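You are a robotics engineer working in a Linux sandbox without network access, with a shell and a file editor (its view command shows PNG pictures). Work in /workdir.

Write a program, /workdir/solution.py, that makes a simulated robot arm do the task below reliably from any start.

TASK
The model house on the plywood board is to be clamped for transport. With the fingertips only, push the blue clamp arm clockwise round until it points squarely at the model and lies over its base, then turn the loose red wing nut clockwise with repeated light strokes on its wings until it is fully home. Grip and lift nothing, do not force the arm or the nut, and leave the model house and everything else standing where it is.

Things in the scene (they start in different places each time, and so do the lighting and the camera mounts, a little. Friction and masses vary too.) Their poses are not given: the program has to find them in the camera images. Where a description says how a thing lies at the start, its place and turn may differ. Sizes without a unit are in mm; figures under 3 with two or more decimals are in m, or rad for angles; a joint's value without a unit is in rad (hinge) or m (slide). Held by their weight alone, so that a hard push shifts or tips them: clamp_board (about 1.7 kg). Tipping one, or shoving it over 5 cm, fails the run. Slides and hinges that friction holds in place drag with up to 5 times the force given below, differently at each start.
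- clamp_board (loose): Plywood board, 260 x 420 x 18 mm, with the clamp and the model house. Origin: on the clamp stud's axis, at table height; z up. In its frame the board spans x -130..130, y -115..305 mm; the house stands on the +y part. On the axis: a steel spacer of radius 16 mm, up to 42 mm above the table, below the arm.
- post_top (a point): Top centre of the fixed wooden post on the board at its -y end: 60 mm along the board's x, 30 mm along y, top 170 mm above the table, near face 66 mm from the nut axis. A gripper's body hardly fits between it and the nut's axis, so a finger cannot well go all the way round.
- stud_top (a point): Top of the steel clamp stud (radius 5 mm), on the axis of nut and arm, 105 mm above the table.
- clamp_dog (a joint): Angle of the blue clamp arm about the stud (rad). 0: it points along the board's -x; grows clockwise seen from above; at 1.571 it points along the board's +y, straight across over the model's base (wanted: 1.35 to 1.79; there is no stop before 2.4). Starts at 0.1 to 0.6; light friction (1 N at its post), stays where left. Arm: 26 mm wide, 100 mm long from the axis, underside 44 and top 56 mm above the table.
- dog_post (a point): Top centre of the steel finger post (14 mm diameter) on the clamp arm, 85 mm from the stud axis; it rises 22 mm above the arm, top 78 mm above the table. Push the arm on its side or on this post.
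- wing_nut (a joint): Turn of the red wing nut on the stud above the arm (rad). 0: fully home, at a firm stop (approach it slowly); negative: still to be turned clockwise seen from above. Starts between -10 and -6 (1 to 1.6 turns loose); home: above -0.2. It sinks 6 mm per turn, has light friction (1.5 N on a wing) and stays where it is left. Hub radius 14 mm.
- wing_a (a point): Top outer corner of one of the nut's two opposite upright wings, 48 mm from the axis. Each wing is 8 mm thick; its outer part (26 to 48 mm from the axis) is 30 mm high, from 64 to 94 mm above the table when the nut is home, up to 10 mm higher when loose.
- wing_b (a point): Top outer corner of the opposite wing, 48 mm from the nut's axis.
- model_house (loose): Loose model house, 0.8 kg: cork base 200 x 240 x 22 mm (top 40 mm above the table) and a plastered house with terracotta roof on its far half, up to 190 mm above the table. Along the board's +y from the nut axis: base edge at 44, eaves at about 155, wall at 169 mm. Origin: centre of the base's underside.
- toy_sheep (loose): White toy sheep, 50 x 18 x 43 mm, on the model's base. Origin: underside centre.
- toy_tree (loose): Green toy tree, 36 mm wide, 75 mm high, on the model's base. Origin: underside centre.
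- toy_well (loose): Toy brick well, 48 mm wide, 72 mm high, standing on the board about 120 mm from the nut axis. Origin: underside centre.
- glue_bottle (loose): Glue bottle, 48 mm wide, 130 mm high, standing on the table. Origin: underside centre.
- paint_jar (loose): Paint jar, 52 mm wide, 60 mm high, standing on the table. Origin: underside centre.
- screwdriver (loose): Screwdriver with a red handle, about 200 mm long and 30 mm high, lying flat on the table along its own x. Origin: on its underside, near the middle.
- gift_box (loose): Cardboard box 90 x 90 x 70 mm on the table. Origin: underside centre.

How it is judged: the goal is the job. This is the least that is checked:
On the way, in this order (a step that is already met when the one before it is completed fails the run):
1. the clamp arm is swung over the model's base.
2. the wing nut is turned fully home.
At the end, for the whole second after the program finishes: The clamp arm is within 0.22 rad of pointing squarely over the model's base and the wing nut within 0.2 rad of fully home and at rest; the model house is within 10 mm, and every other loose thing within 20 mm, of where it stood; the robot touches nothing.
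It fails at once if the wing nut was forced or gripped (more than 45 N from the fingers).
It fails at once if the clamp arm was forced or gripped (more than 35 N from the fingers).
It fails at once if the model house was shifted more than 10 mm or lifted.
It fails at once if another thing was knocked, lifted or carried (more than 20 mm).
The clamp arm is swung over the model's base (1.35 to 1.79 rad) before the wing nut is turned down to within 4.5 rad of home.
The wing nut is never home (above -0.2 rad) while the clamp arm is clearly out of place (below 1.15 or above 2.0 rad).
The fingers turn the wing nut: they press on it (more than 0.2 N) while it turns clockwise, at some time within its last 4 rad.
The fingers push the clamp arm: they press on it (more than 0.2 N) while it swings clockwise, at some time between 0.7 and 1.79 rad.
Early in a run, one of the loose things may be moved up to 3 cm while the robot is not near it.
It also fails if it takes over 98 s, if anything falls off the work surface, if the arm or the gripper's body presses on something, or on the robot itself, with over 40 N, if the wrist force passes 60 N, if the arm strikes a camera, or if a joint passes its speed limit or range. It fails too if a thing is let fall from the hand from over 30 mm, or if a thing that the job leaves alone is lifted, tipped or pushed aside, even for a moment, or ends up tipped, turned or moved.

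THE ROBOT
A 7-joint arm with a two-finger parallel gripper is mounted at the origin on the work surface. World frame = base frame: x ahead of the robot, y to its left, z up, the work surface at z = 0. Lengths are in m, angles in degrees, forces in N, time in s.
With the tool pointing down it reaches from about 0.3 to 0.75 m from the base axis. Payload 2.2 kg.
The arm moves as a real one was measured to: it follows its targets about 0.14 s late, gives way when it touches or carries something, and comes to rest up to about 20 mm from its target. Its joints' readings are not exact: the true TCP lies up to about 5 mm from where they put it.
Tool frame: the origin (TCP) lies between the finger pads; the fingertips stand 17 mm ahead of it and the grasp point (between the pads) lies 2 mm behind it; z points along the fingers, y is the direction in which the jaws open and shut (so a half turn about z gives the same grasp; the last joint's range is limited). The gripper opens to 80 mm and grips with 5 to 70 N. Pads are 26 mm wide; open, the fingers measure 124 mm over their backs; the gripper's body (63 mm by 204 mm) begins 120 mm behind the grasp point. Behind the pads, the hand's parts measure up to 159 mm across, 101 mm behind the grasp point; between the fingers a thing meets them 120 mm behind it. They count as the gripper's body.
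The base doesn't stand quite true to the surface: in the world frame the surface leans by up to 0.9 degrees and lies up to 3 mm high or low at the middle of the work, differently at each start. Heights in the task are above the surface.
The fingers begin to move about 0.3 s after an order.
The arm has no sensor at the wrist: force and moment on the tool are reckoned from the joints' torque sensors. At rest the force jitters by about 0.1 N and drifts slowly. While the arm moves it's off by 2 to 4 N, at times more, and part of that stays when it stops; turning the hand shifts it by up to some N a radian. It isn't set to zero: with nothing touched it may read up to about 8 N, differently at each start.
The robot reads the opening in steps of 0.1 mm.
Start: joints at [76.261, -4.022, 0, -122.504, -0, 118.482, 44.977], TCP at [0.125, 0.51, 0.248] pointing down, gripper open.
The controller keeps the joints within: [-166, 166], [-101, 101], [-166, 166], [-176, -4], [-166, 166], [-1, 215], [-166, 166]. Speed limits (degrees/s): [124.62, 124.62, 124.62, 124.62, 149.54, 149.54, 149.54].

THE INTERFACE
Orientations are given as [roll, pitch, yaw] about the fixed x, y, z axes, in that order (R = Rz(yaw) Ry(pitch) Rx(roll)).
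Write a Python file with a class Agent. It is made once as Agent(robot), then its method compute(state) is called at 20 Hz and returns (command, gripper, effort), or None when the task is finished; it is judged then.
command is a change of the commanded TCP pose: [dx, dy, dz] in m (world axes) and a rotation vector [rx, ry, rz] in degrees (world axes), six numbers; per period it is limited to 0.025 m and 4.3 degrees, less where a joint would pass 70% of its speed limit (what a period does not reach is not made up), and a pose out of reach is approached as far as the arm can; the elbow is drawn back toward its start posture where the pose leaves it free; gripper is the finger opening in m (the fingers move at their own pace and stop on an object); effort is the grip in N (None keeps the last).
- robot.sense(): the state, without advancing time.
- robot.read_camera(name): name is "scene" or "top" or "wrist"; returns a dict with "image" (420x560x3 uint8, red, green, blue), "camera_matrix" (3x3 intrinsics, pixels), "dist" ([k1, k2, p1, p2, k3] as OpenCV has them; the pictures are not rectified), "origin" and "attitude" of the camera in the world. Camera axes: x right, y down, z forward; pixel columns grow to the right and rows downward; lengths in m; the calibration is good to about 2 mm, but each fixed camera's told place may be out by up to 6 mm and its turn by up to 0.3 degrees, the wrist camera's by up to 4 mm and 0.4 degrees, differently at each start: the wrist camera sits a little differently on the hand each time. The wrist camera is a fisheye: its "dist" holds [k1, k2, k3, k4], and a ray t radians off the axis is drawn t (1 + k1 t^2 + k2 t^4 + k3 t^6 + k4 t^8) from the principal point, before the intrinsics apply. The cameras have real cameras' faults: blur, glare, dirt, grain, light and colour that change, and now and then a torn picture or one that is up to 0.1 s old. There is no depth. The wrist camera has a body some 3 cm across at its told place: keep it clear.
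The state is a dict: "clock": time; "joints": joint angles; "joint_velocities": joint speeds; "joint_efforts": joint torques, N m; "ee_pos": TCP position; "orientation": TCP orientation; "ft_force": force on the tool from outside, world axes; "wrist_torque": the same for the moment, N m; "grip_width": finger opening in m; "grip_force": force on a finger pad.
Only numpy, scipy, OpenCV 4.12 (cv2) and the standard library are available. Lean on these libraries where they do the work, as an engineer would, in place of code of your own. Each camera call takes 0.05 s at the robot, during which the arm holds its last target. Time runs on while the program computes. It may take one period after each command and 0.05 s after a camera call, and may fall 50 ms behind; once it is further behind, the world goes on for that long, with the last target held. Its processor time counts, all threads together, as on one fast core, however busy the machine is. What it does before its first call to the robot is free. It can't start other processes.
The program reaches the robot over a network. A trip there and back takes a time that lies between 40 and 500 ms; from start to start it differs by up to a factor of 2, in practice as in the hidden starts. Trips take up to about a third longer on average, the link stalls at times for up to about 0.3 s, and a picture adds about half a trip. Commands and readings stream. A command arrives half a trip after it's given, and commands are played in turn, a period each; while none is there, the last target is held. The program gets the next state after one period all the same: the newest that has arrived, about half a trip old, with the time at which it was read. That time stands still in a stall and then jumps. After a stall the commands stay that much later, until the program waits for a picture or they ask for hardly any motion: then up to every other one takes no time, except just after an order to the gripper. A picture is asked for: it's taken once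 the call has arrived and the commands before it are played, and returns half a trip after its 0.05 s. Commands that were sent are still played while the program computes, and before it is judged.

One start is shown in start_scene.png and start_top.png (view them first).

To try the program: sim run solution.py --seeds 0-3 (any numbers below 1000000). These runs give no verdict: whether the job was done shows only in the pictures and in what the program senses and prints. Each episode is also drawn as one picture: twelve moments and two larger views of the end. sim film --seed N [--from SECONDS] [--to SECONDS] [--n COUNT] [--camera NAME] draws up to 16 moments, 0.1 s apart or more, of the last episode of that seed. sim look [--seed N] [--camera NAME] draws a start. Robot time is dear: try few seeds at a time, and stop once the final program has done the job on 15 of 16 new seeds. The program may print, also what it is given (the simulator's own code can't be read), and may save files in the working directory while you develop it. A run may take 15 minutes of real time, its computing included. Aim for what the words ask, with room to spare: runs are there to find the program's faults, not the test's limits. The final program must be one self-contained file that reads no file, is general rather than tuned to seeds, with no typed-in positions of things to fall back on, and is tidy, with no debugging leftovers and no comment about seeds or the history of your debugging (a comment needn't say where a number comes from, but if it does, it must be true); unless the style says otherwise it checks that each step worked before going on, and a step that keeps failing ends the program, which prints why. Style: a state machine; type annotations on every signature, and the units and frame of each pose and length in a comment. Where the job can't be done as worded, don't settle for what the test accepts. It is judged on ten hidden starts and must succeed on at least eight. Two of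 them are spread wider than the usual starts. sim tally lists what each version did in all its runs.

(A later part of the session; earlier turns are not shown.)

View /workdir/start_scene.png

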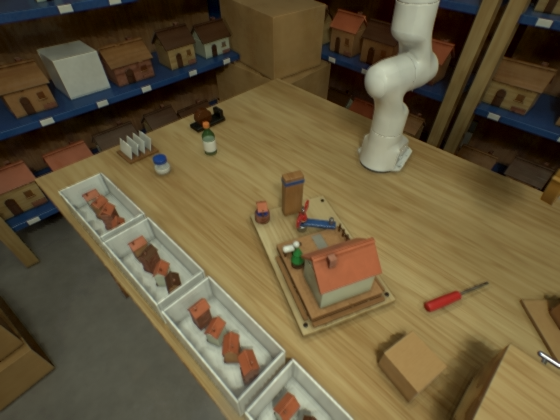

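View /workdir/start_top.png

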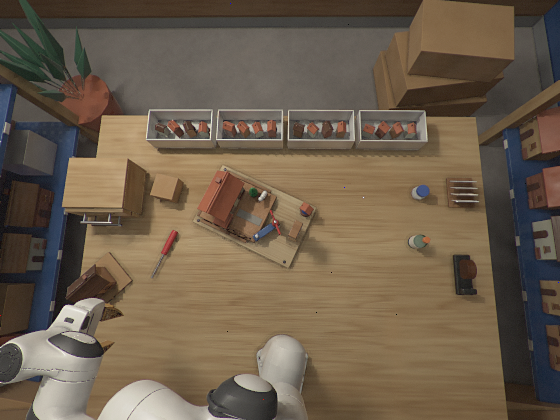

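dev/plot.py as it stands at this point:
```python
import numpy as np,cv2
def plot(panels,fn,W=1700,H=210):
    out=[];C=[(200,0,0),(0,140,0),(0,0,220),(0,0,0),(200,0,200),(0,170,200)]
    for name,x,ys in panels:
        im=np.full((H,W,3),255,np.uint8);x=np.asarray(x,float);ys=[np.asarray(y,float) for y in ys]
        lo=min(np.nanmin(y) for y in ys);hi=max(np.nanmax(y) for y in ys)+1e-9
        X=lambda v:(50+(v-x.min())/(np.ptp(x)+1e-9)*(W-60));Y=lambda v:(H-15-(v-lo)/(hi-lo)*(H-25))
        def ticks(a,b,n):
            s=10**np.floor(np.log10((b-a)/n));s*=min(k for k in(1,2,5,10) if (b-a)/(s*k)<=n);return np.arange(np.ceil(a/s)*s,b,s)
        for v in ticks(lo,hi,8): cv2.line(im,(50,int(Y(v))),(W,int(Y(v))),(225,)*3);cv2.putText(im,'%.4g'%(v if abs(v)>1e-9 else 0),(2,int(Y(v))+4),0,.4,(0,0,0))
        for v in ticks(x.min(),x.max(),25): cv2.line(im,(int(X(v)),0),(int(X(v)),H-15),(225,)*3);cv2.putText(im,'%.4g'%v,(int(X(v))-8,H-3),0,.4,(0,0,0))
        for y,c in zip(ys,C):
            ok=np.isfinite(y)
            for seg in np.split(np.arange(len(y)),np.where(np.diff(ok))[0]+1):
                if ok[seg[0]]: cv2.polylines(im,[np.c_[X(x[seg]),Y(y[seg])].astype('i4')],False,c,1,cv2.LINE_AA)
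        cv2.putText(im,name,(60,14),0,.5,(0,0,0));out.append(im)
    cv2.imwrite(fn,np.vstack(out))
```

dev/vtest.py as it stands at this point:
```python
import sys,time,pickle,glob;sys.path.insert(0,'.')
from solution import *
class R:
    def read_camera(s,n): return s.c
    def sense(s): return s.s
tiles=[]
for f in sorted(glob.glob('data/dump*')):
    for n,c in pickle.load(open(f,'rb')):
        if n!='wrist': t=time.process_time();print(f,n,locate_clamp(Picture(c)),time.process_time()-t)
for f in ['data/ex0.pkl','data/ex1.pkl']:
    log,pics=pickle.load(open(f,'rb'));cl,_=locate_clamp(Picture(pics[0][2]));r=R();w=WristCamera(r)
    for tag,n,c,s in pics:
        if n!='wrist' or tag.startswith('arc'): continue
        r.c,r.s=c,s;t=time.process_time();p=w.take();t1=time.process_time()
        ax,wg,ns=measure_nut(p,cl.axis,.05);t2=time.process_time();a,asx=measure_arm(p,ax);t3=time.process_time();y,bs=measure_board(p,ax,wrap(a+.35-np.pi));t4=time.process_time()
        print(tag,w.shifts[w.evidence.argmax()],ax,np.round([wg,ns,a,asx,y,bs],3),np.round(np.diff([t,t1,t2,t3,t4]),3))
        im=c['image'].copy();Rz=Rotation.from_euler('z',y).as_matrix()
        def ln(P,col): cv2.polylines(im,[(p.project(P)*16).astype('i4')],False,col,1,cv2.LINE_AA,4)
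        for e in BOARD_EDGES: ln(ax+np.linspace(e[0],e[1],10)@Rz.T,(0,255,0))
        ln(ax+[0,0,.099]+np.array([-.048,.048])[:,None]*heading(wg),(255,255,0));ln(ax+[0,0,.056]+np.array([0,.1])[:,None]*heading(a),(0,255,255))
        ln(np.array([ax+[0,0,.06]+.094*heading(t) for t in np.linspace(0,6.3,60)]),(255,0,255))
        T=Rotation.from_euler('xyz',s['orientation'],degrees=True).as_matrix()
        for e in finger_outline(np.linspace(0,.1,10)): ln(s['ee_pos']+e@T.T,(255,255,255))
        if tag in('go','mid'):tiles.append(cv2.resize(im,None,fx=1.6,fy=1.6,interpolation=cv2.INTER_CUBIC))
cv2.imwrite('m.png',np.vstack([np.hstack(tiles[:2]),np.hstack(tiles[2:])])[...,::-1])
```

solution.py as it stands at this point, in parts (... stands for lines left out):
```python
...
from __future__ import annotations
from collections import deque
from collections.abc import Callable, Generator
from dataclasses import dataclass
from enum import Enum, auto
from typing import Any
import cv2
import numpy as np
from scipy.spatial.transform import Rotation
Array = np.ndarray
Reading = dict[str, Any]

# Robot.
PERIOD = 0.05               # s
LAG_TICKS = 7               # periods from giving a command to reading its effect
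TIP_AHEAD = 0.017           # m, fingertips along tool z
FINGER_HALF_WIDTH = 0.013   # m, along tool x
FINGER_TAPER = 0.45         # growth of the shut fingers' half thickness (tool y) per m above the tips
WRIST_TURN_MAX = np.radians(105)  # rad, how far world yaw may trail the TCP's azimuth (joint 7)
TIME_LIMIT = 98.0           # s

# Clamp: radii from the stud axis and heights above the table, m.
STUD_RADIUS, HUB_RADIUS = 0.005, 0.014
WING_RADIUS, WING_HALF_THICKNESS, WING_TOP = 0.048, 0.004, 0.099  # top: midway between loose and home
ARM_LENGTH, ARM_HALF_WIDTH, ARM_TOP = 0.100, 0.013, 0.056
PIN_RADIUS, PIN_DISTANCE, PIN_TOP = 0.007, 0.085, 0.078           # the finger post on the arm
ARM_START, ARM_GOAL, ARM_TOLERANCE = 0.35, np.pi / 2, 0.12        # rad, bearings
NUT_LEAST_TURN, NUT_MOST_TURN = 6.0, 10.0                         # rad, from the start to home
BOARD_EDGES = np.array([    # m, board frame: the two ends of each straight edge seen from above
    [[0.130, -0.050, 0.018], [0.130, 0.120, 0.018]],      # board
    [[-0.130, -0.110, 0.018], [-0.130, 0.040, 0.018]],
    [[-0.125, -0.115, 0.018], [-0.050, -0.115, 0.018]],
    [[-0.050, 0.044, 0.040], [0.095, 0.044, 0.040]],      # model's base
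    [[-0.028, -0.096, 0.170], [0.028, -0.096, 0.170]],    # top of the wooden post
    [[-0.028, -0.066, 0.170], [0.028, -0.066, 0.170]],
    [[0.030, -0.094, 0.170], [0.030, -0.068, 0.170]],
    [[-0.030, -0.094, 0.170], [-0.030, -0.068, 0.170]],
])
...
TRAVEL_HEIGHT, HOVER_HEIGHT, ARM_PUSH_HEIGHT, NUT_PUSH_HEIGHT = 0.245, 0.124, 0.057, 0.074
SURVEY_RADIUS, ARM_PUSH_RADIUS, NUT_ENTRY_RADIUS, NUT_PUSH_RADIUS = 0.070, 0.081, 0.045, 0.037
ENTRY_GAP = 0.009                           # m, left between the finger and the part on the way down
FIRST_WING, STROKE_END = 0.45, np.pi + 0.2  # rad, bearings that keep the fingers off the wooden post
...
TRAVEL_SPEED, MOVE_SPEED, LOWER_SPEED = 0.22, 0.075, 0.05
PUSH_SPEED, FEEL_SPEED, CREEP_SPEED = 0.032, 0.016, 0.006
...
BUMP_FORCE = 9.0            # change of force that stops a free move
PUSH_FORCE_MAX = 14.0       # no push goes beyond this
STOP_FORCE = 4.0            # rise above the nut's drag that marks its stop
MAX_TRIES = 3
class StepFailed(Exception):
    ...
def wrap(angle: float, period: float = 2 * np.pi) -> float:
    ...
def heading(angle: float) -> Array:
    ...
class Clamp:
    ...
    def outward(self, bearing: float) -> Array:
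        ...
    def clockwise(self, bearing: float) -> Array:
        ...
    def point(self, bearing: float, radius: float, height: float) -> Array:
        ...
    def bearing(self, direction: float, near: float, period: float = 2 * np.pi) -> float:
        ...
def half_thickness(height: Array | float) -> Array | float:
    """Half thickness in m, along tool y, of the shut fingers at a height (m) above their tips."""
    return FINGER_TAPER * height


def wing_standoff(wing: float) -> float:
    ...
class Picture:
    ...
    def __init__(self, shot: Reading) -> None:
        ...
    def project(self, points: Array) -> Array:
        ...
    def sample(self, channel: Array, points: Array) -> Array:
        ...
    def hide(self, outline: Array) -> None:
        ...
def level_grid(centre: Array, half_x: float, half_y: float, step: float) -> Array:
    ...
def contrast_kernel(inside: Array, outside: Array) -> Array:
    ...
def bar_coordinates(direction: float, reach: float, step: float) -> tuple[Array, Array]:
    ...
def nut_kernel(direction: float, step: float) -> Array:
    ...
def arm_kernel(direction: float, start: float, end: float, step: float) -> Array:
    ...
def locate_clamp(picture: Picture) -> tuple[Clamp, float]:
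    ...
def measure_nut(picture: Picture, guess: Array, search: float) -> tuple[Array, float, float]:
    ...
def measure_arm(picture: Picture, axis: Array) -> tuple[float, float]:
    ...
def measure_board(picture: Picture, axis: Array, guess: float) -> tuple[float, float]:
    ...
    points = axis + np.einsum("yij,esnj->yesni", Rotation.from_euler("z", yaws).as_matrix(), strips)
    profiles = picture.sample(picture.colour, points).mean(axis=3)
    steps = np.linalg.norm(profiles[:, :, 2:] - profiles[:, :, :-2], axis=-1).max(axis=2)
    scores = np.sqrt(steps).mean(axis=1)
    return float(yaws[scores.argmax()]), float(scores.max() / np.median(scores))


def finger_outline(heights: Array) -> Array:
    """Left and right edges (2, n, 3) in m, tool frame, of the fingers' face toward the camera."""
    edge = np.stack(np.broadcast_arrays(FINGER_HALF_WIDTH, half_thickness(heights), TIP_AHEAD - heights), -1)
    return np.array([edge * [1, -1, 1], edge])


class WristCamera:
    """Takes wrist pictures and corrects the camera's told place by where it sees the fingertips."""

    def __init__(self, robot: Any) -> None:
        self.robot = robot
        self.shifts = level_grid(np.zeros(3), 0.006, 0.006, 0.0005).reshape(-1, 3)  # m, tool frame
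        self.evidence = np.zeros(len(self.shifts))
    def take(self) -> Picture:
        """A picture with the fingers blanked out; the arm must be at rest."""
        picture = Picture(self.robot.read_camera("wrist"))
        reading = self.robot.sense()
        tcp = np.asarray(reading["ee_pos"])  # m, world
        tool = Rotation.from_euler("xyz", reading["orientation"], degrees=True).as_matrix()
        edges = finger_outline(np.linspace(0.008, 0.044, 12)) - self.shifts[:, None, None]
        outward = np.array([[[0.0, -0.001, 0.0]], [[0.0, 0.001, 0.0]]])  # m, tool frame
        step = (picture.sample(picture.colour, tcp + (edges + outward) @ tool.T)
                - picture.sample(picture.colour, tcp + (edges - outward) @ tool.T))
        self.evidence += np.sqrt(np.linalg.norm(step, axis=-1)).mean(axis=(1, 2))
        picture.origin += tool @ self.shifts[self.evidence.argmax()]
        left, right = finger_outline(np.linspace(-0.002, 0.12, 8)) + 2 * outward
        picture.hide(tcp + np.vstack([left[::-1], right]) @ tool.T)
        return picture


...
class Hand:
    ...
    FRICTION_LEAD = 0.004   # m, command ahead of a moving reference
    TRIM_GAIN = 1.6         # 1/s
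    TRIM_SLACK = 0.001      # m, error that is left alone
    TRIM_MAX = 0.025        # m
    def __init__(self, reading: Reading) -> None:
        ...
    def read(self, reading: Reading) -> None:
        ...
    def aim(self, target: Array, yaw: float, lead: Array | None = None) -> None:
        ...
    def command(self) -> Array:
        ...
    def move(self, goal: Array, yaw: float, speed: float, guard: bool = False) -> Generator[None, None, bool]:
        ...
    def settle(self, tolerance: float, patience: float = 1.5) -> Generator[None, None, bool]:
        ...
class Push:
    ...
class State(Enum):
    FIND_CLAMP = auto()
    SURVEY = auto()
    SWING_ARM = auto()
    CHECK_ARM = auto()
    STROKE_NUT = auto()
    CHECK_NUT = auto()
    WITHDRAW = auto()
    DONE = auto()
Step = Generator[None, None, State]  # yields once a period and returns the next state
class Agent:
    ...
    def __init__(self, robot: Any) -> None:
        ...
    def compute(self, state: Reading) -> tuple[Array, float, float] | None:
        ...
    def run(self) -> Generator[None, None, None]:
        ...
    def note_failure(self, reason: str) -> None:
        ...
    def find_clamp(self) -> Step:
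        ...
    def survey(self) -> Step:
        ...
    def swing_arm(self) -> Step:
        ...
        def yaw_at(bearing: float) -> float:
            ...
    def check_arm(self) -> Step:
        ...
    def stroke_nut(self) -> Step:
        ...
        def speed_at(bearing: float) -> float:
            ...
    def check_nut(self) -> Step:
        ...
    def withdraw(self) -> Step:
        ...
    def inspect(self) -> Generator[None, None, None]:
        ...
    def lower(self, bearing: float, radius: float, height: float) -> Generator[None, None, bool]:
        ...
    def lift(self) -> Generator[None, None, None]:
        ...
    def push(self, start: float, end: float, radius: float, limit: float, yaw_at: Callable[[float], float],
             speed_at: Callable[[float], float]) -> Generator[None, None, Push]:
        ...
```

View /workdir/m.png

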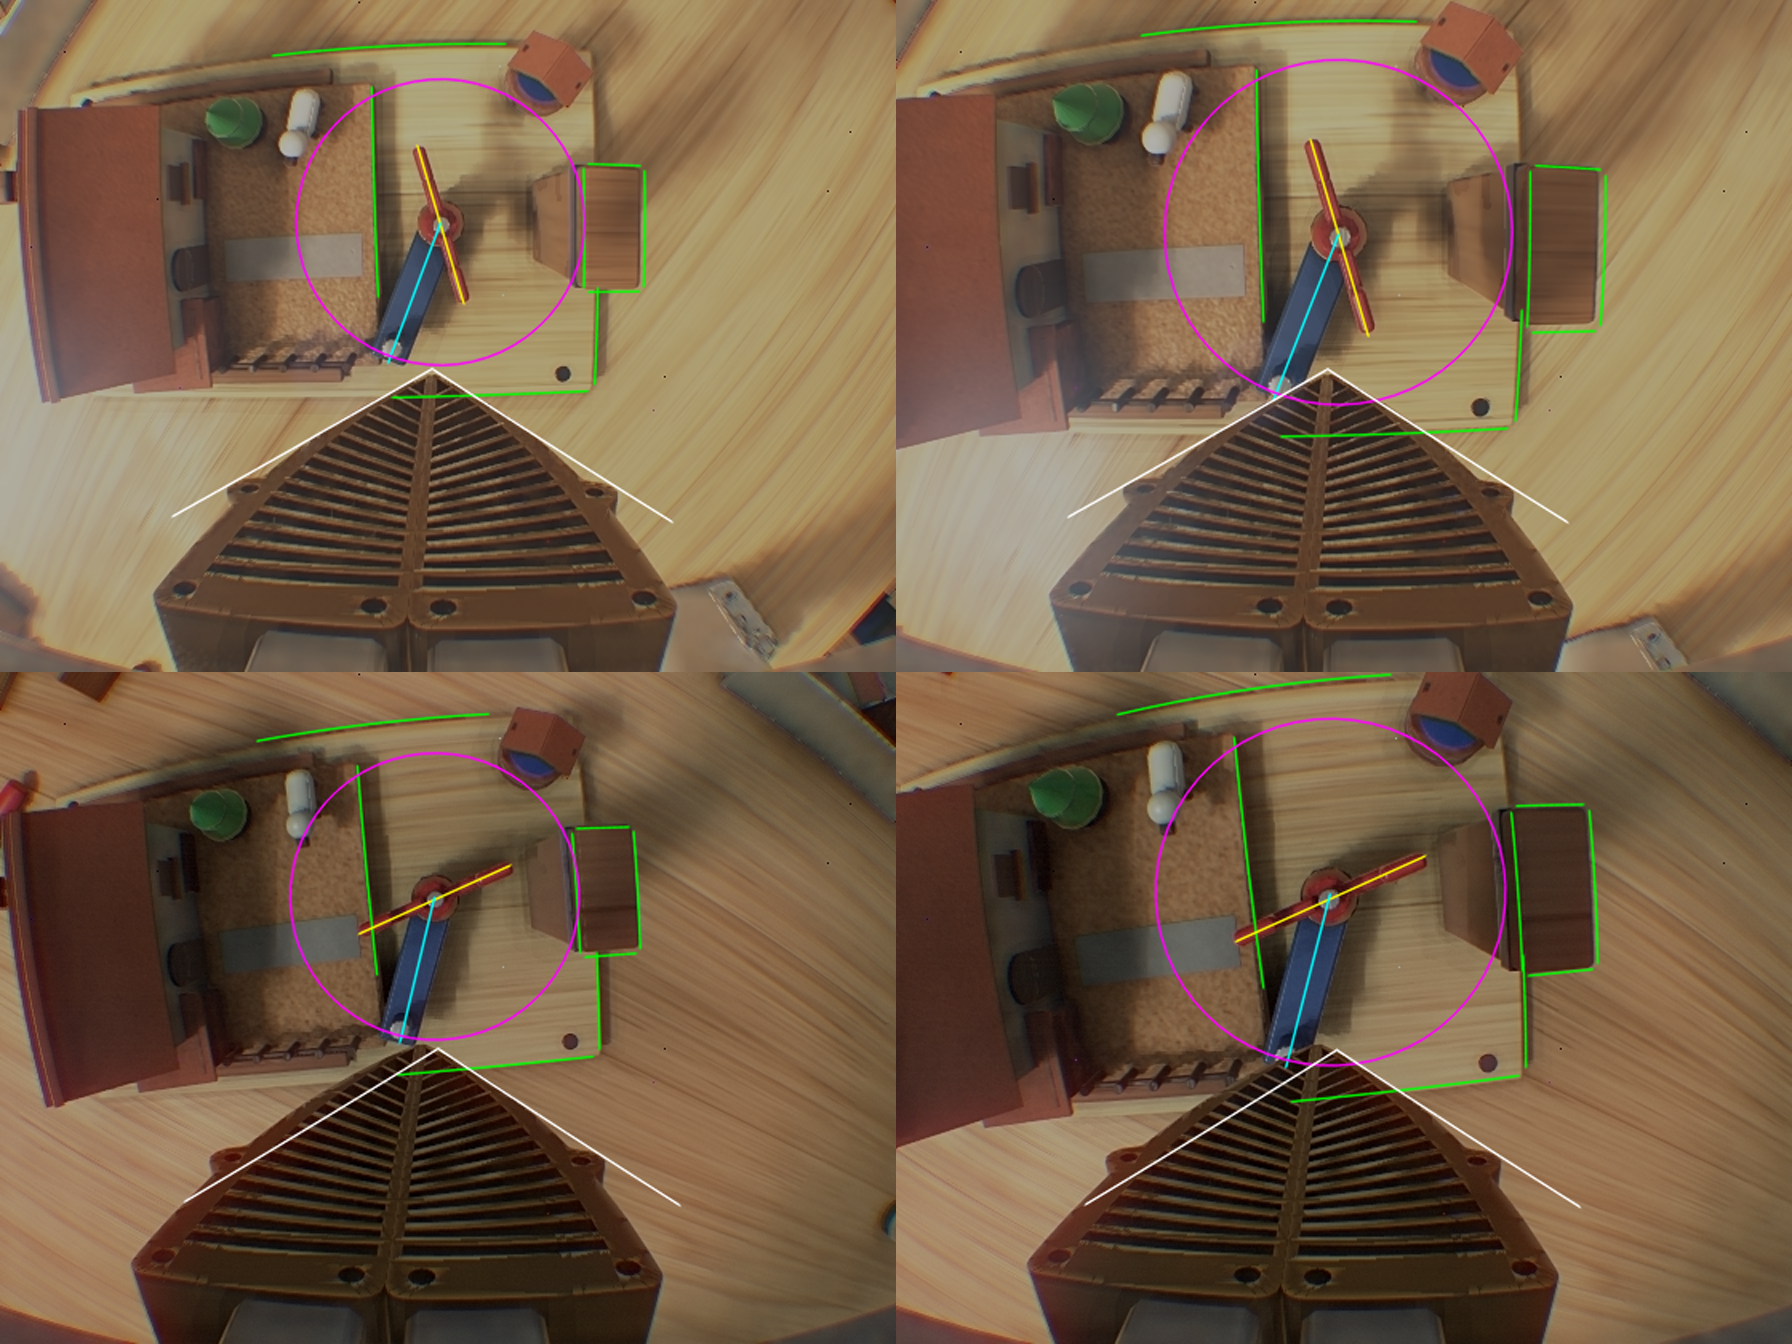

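```bash
cd /workdir; cat > dev/fing.py <<'E'
import sys,pickle;sys.path.insert(0,'.')
from solution import *
T=[]
for f in ['data/ex0.pkl','data/ex1.pkl']:
    log,pics=pickle.load(open(f,'rb'))
    tag,n,c,s=[p for p in pics if p[1]=='wrist'][0]
    p=Picture(c);R=Rotation.from_euler('xyz',s['orientation'],degrees=True).as_matrix()
    y,h=np.meshgrid(np.arange(-.05,.05,.000125),np.arange(-.01,.125,.000125))
    im=p.sample(c['image'],s['ee_pos']+np.stack([y*0+.013,y,.017-h],-1)@R.T).copy()
    im=np.clip(im*1.5,0,255).astype('u1')
    for k in range(0,125,10): cv2.line(im,(0,80+k*8),(800,80+k*8),(0,255,255))
    for k in range(0,100,10): cv2.line(im,(k*8,0),(k*8,1080),(0,255,255))
    T.append(im)
cv2.imwrite('m.png',np.hstack(T)[...,::-1])
E
python3 dev/fing.py
```

View /workdir/m.png

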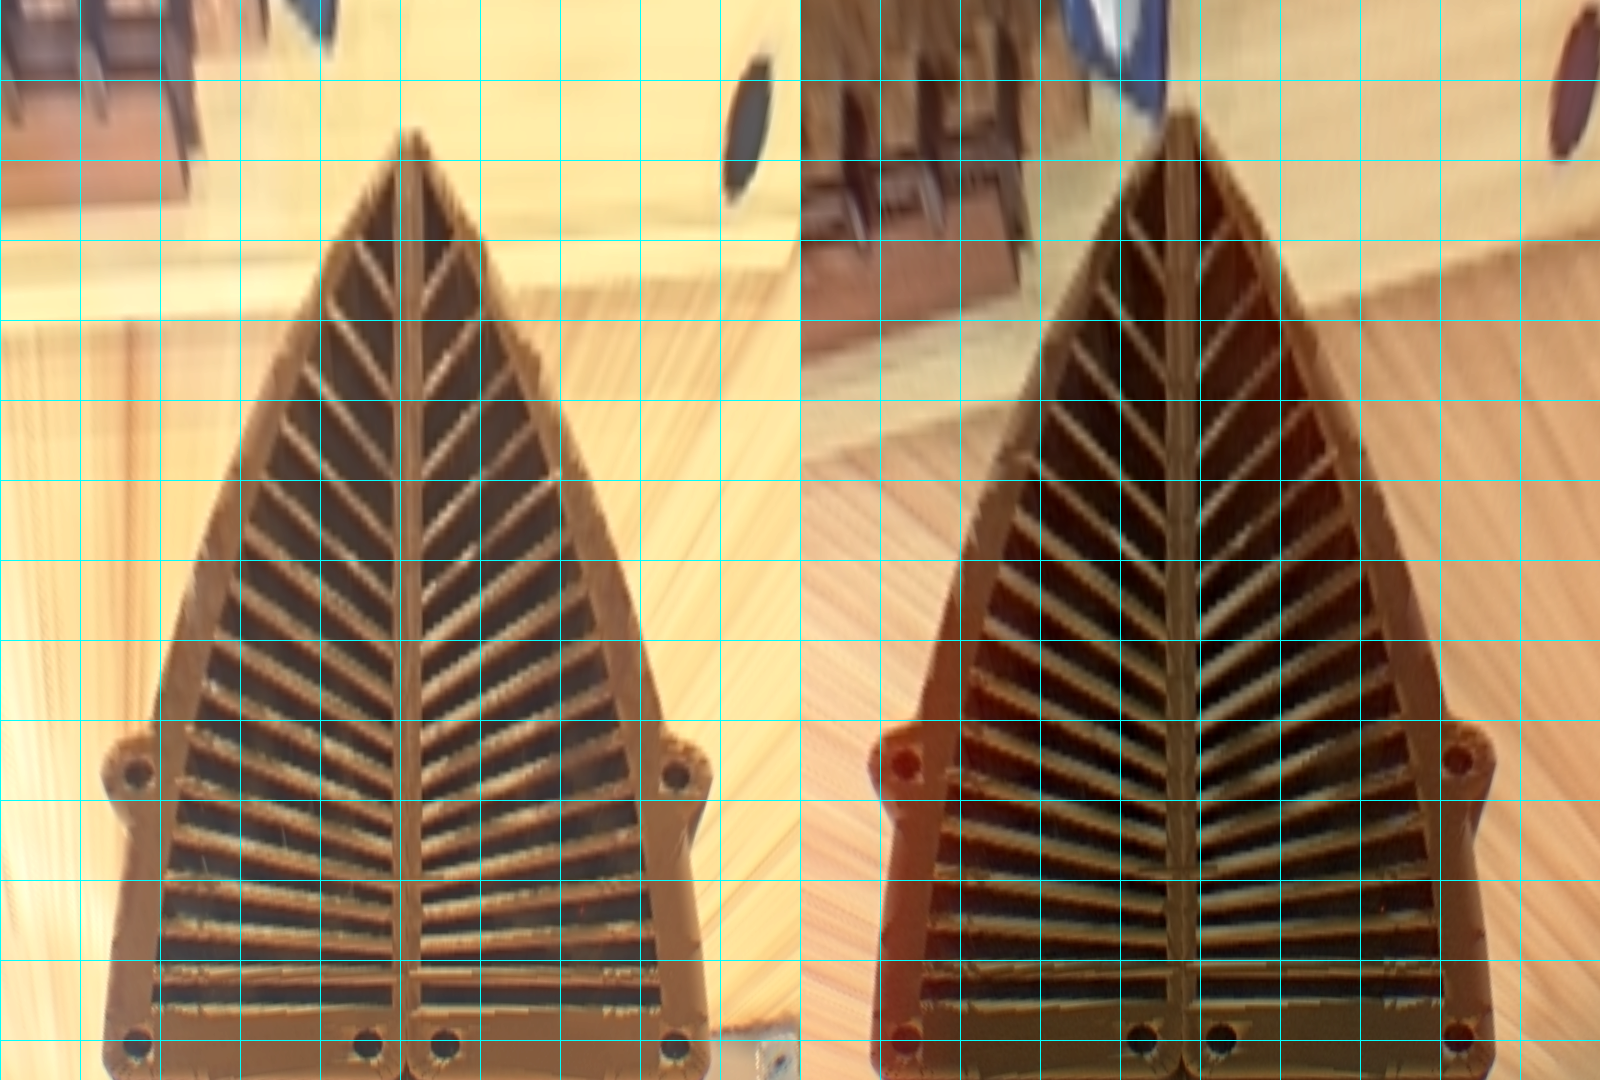

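```bash
cd /workdir; python3 - <<'E'
s=open('solution.py').read()
s=s.replace('''FINGER_TAPER = 0.45         # growth of the shut fingers' half thickness (tool y) per m above the tips
''','')
s=s.replace("return FINGER_TAPER * height","return 0.0015 + 0.56 * height - 2.1 * height ** 2")
a=s.index("def finger_outline");b=s.index("class WristCamera")
s=s[:a]+'''def finger_lines(heights: Array, beside: Array | float) -> Array:
    """Two lines (2, n, 3) in m, tool frame, on the fingers' face toward the camera.

    They run `beside` m to the left and right of the seam, at heights in m above the tips.
    """
    line = np.stack(np.broadcast_arrays(FINGER_HALF_WIDTH, beside, TIP_AHEAD - heights), axis=-1)
    return np.array([line * [1, -1, 1], line])


'''+s[b:]
a=s.index("        edges = finger_outline(");b=s.index("        picture.hide(")
s=s[:a]+'''        heights = np.linspace(0.015, 0.065, 20)  # m above the tips
        back = half_thickness(heights)
        ribs = back - 0.0013 - 0.045 * heights   # m, where the dark ribbed part meets the plain rim

        def shade(beside: Array | float) -> Array:
            lines = finger_lines(heights, beside) - self.shifts[:, None, None]
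            return picture.sample(picture.colour, tcp + lines @ tool.T).mean(axis=(1, 2, 3))

        self.evidence += (shade(0.001) - shade(0.0027) + shade(ribs + 0.0008) - shade(ribs - 0.0008)
                          + 0.5 * (shade(back + 0.0008) - shade(back - 0.0008)))
        picture.origin += tool @ self.shifts[self.evidence.argmax()]
        heights = np.linspace(-0.003, 0.12, 8)
        left, right = finger_lines(heights, half_thickness(heights) + 0.002)
'''+s[b:]
open('solution.py','w').write(s)
E
sed -i 's/finger_outline(np.linspace(0,.1,10))/finger_lines(np.linspace(0,.1,10),half_thickness(np.linspace(0,.1,10)))/' dev/vtest.py; python3 dev/vtest.py | tail -8
cat > dev/mk.py <<'E'
src=open('/workdir/solution.py').read()
src+='''

import pickle as _pk, builtins as _b
_A=Agent
class _Rob:
    def __init__(s,r): s.r=r; s.pics=[]
    def sense(s): return s.r.sense()
    def read_camera(s,n):
        c=s.r.read_camera(n); s.pics.append((n,c,s.r.sense())); return c
class Agent(_A):
    def __init__(s,r):
        s.rob=_Rob(r); s.log=[]; _A.__init__(s,s.rob)
    def compute(s,st):
        o=_A.compute(s,st); h=s.hand; c=getattr(s,'clamp',None)
        s.log.append(dict(st=st,state=s.state.name,target=h.target.copy(),past=h.past[0].copy(),sent=h.sent.copy(),trim=h.trim.copy(),lead=h.lead.copy(),yaw=h.yaw,
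            clamp=None if c is None else (c.axis.copy(),c.yaw,c.arm,c.wing),npic=len(s.rob.pics)))
        if o is None:
            name='%s_%04d'%(TAG,int(abs(s.rob.pics[0][1]['origin'][0])*1e6)%10000)
            _pk.dump((s.log,s.rob.pics),open('/workdir/data/%s.pkl'%name,'wb'))
            print('LOG',name,'wing end %.2f'%c.wing,'shift',s.camera.shifts[s.camera.evidence.argmax()]*1e3,'drag p50/80',np.percentile(s.drags or [0],[50,80]).round(1),'axis',c.axis.round(3),'yaw %.0f'%np.degrees(c.yaw))
        return o
'''
import sys
open('/workdir/dev/logged.py','w').write(src+'TAG=%r\n'%sys.argv[1])
E
cat > dev/show.py <<'E'
import sys,pickle;sys.path[:0]=['.','dev']
from solution import *;from plot import plot
log,pics=pickle.load(open(f'data/{sys.argv[1]}.pkl','rb'))
t0,t1=(float(sys.argv[2]),float(sys.argv[3])) if len(sys.argv)>2 else (5,200)
L=[l for l in log if t0<l['st']['clock']<t1 and l['clamp']]
t=np.array([l['st']['clock'] for l in L]);cl=[Clamp(*l['clamp']) for l in L]
tip=np.array([l['st']['ee_pos']-[0,0,.017] for l in L]);past=np.array([l['past'] for l in L]);sent=np.array([l['sent'] for l in L])
def pol(P):
    d=P-np.array([c.axis for c in cl]);return np.hypot(d[:,0],d[:,1])*1e3,np.array([c.bearing(np.arctan2(v[1],v[0]),1.57) for c,v in zip(cl,d)])
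r,b=pol(tip);rp,bp=pol(past);rs,bs=pol(sent)
F=np.array([l['st']['ft_force'] for l in L]);F-=np.median(F[tip[:,2]>.115],0)
Ft=np.array([-f@c.clockwise(x) for f,c,x in zip(F,cl,b)]);Fr=np.array([f@c.outward(x) for f,c,x in zip(F,cl,b)])
cz=lambda z:np.minimum(z*1e3,140)
plot([('radius meas/ref/cmd',t,[r,rp,rs]),('bearing meas/ref/cmd/wing',t,[b,bp,bs,[c.wing for c in cl]]),('z',t,[cz(tip[:,2]),cz(past[:,2]),cz(sent[:,2])]),('Ft Fr Fz',t,[Ft,Fr,F[:,2]]),
 ('err r,t,z',t,[np.clip(x,-15,15) for x in (r-rp,(b-bp)*r,(tip-past)[:,2]*1e3)]),('trim, lead',t,list(np.array([l['trim'] for l in L]).T*1e3)+[[np.linalg.norm(l['lead'])*1e3 for l in L]])],'m.png',H=240)
last=None
for l in log:
    if l['clamp'] and (last is None or l['npic']!=last): print('%.1f'%l['st']['clock'],l['state'],(l['clamp'][0]*1e3).round(1),np.round(l['clamp'][1:],2));last=l['npic']
E
python3 dev/mk.py a; sim run dev/logged.py --seeds 1
```

```text
go [ 0.0015 -0.0005  0.    ] [ 0.431 -0.184  0.   ] [ 2.513  0.461  1.868  0.704 -0.887  2.249] [0.087 0.518 0.13  0.077]
mid [ 0.0015 -0.0005  0.    ] [ 0.432 -0.184  0.   ] [ 2.513  0.485  1.868  0.684 -0.899  2.311] [0.077 0.519 0.085 0.08 ]
low [ 0.0015 -0.0005  0.    ] [ 0.432 -0.184  0.   ] [ 2.513  0.321  1.85   0.495 -0.892  2.061] [0.073 0.511 0.109 0.078]
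ramp2 [ 0.002 -0.001  0.   ] [ 0.433 -0.184  0.   ] [ 2.513  0.321  1.85   0.497 -0.879  2.135] [0.073 0.52  0.061 0.069]
go [0.0005 0.003  0.    ] [0.53  0.114 0.   ] [2.443 0.656 3.334 0.929 0.554 2.37 ] [0.066 0.491 0.056 0.072]
mid [0.001  0.0025 0.    ] [0.531 0.115 0.   ] [2.443 0.663 3.334 0.956 0.554 2.432] [0.071 0.502 0.053 0.071]
low [0.001  0.0025 0.    ] [0.531 0.116 0.   ] [2.409 0.658 3.334 0.781 0.542 2.416] [0.067 0.488 0.145 0.068]
ramp2 [0.001  0.0025 0.    ] [0.531 0.116 0.   ] [2.409 0.654 3.334 0.74  0.542 2.35 ] [0.065 0.51  0.061 0.07 ]
seed 1: ran (26.67 s, 0.62 s of it while the program computed)
  peaks (forces smoothed over 0.04 s; joint_speed as a share of its limit): {'wrist_N': 10.49, 'joint_speed': 0.51}
  printed:
    Arm at 1.56 rad.
    Nut turned 1.82 rad, 1.82 in all.
    Gave up in CHECK_NUT: the arm has left its place.
    LOG a_5568 wing end 3.10 shift [1.  2.5 0. ] drag p50/80 [0. 0.] axis [0.546 0.101 0.   ] yaw 31
seed 1 drawn, picture: /workdir/pics/film_6_1.png
1 run
```

```bash
cd /workdir; python3 dev/show.py a_5568
```

View /workdir/m.png

View /workdir/pics/film_6_1.png

```text
0.0 FIND_CLAMP [528. 124.   0.] [0.52 0.35 0.  ]
3.1 SWING_ARM [531. 118.   0.] [0.55 0.34 0.  ]
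5.1 SWING_ARM [531. 118.   0.] [0.55 0.34 1.25]
14.5 STROKE_NUT [531. 116.   0.] [0.55 1.56 1.28]
23.9 WITHDRAW [546. 101.   0.] [0.55 1.91 3.1 ]
```

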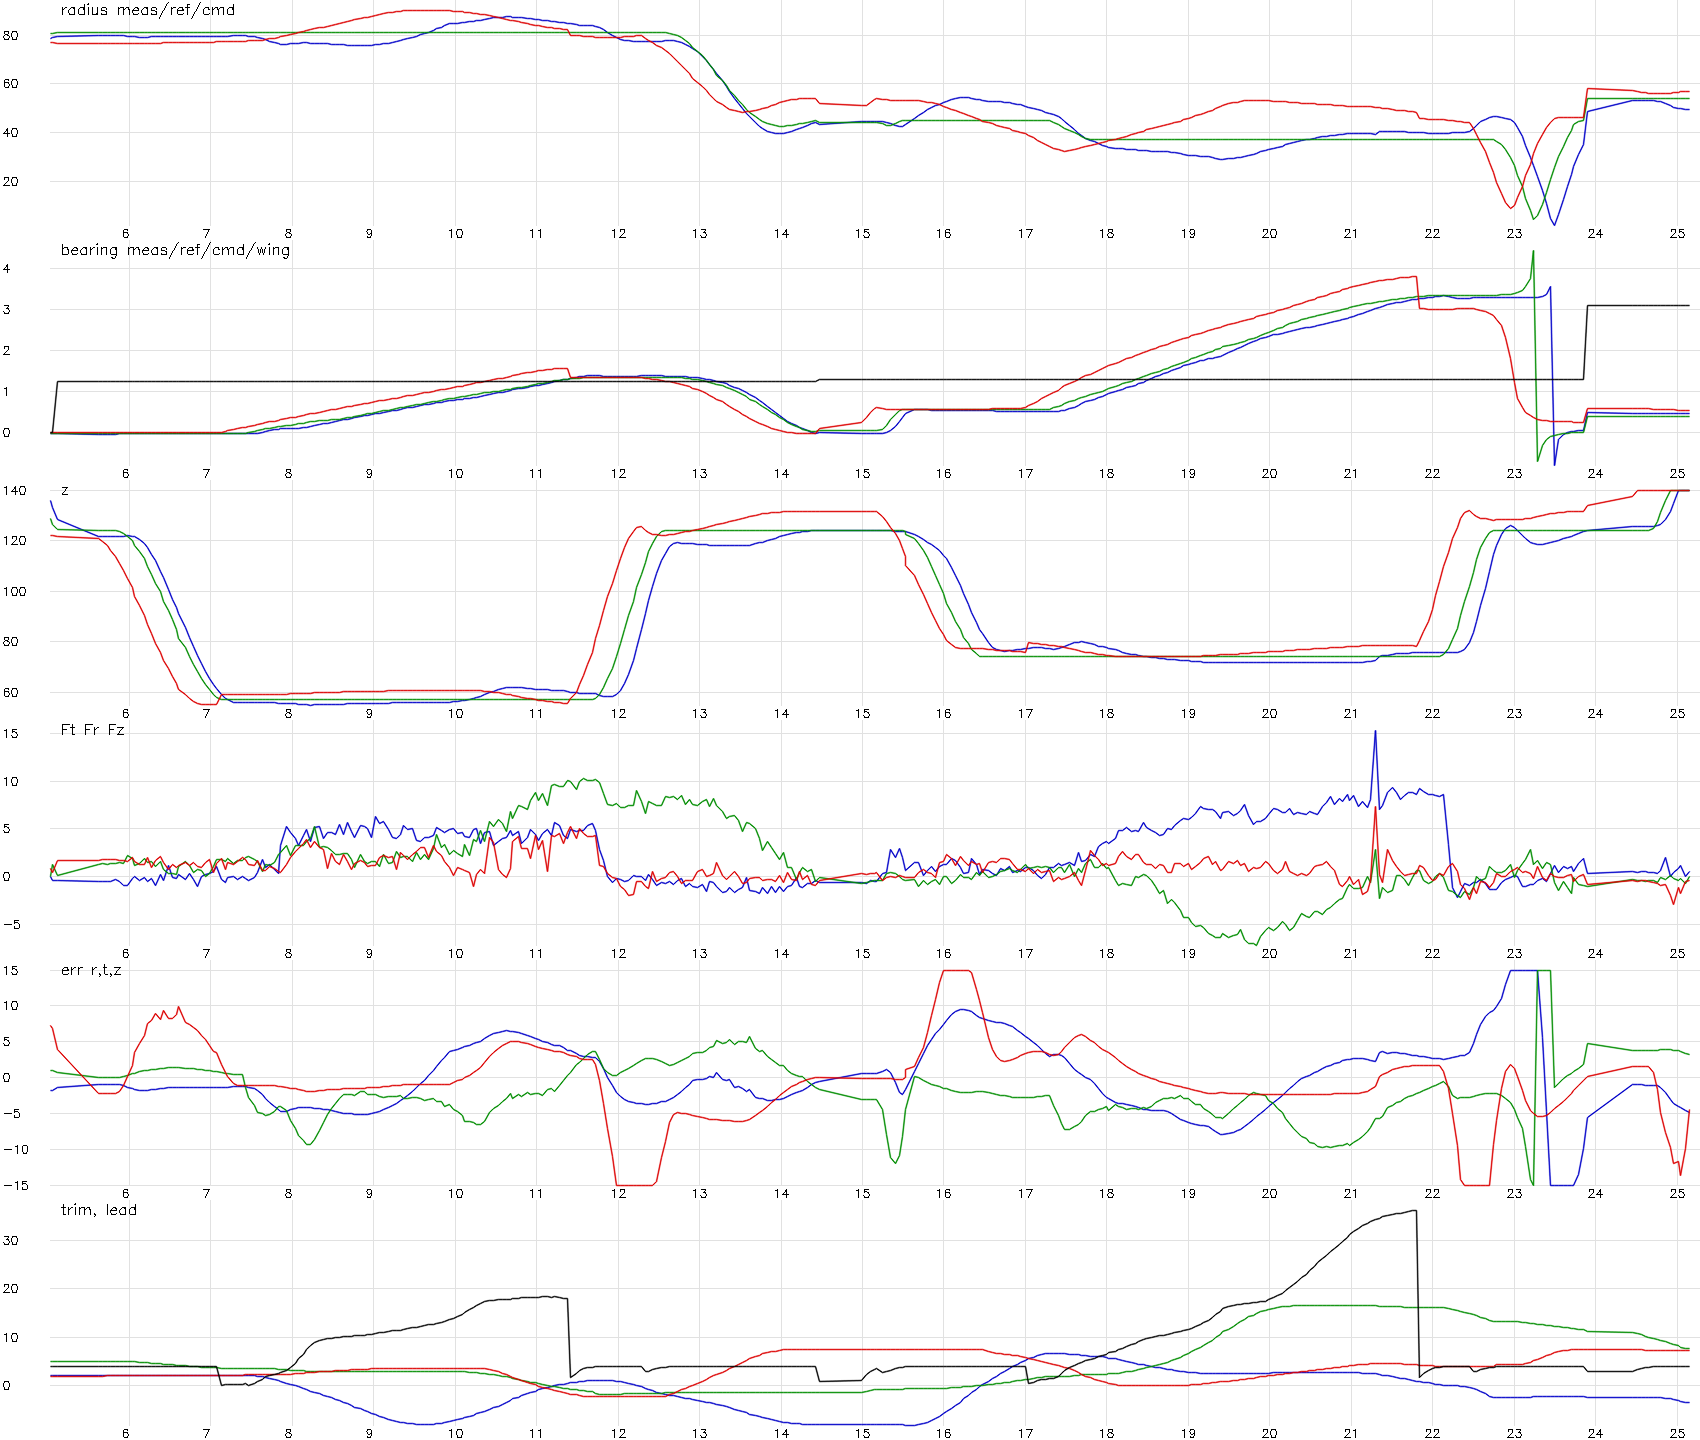

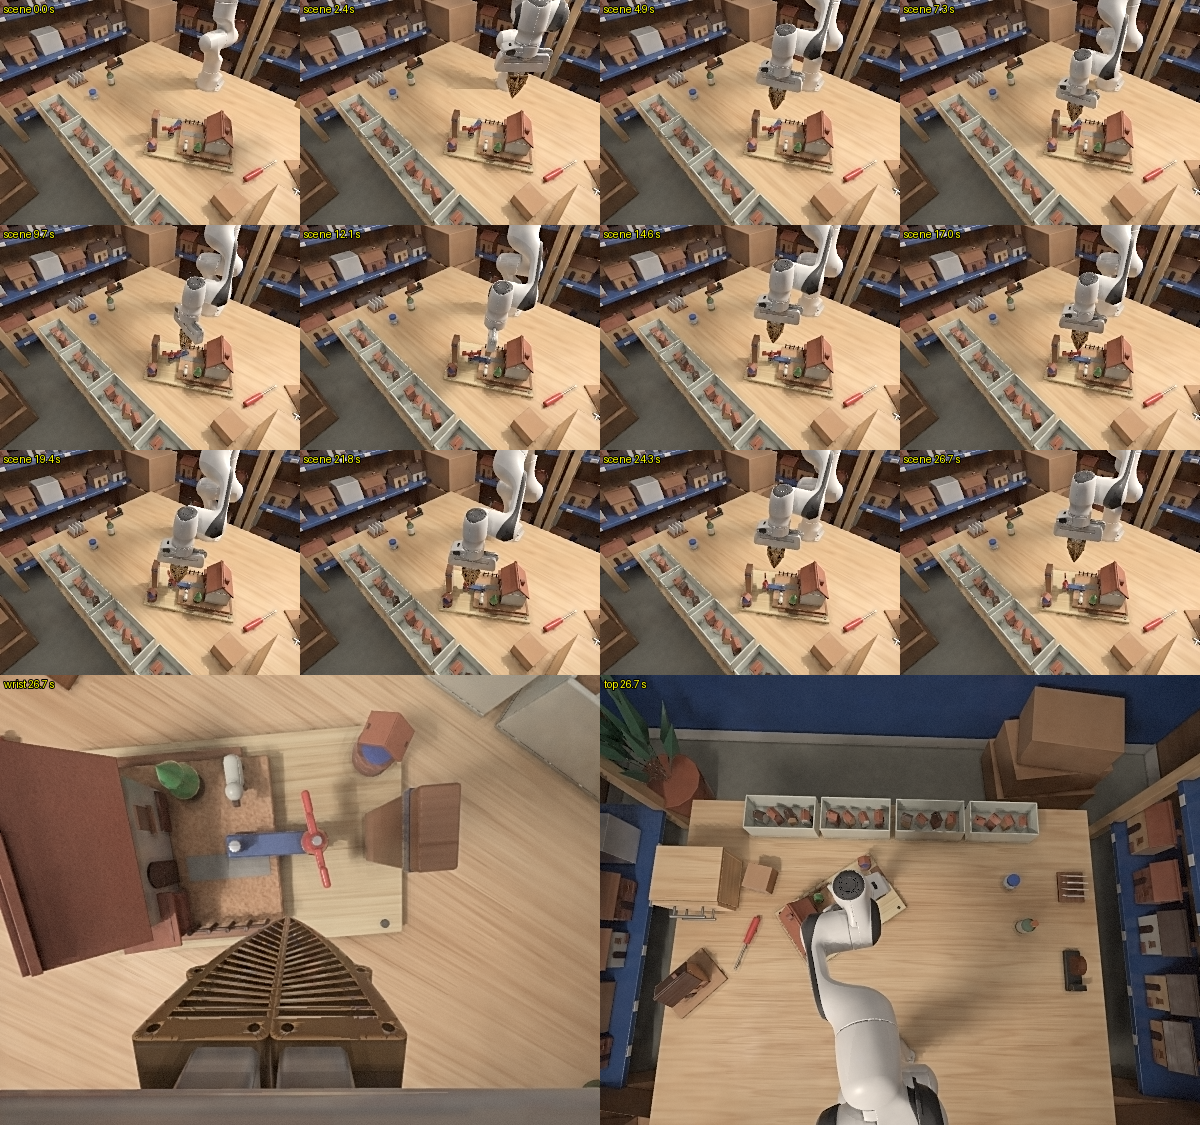

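```bash
cd /workdir; sim film --seed 1 --from 17.5 --to 23.5 --n 16 --camera wrist; sim film --seed 1 --from 17.5 --to 23.5 --n 8 --camera scene
```

```text
picture: /workdir/pics/part_0_1.png
picture: /workdir/pics/part_1_1.png
```

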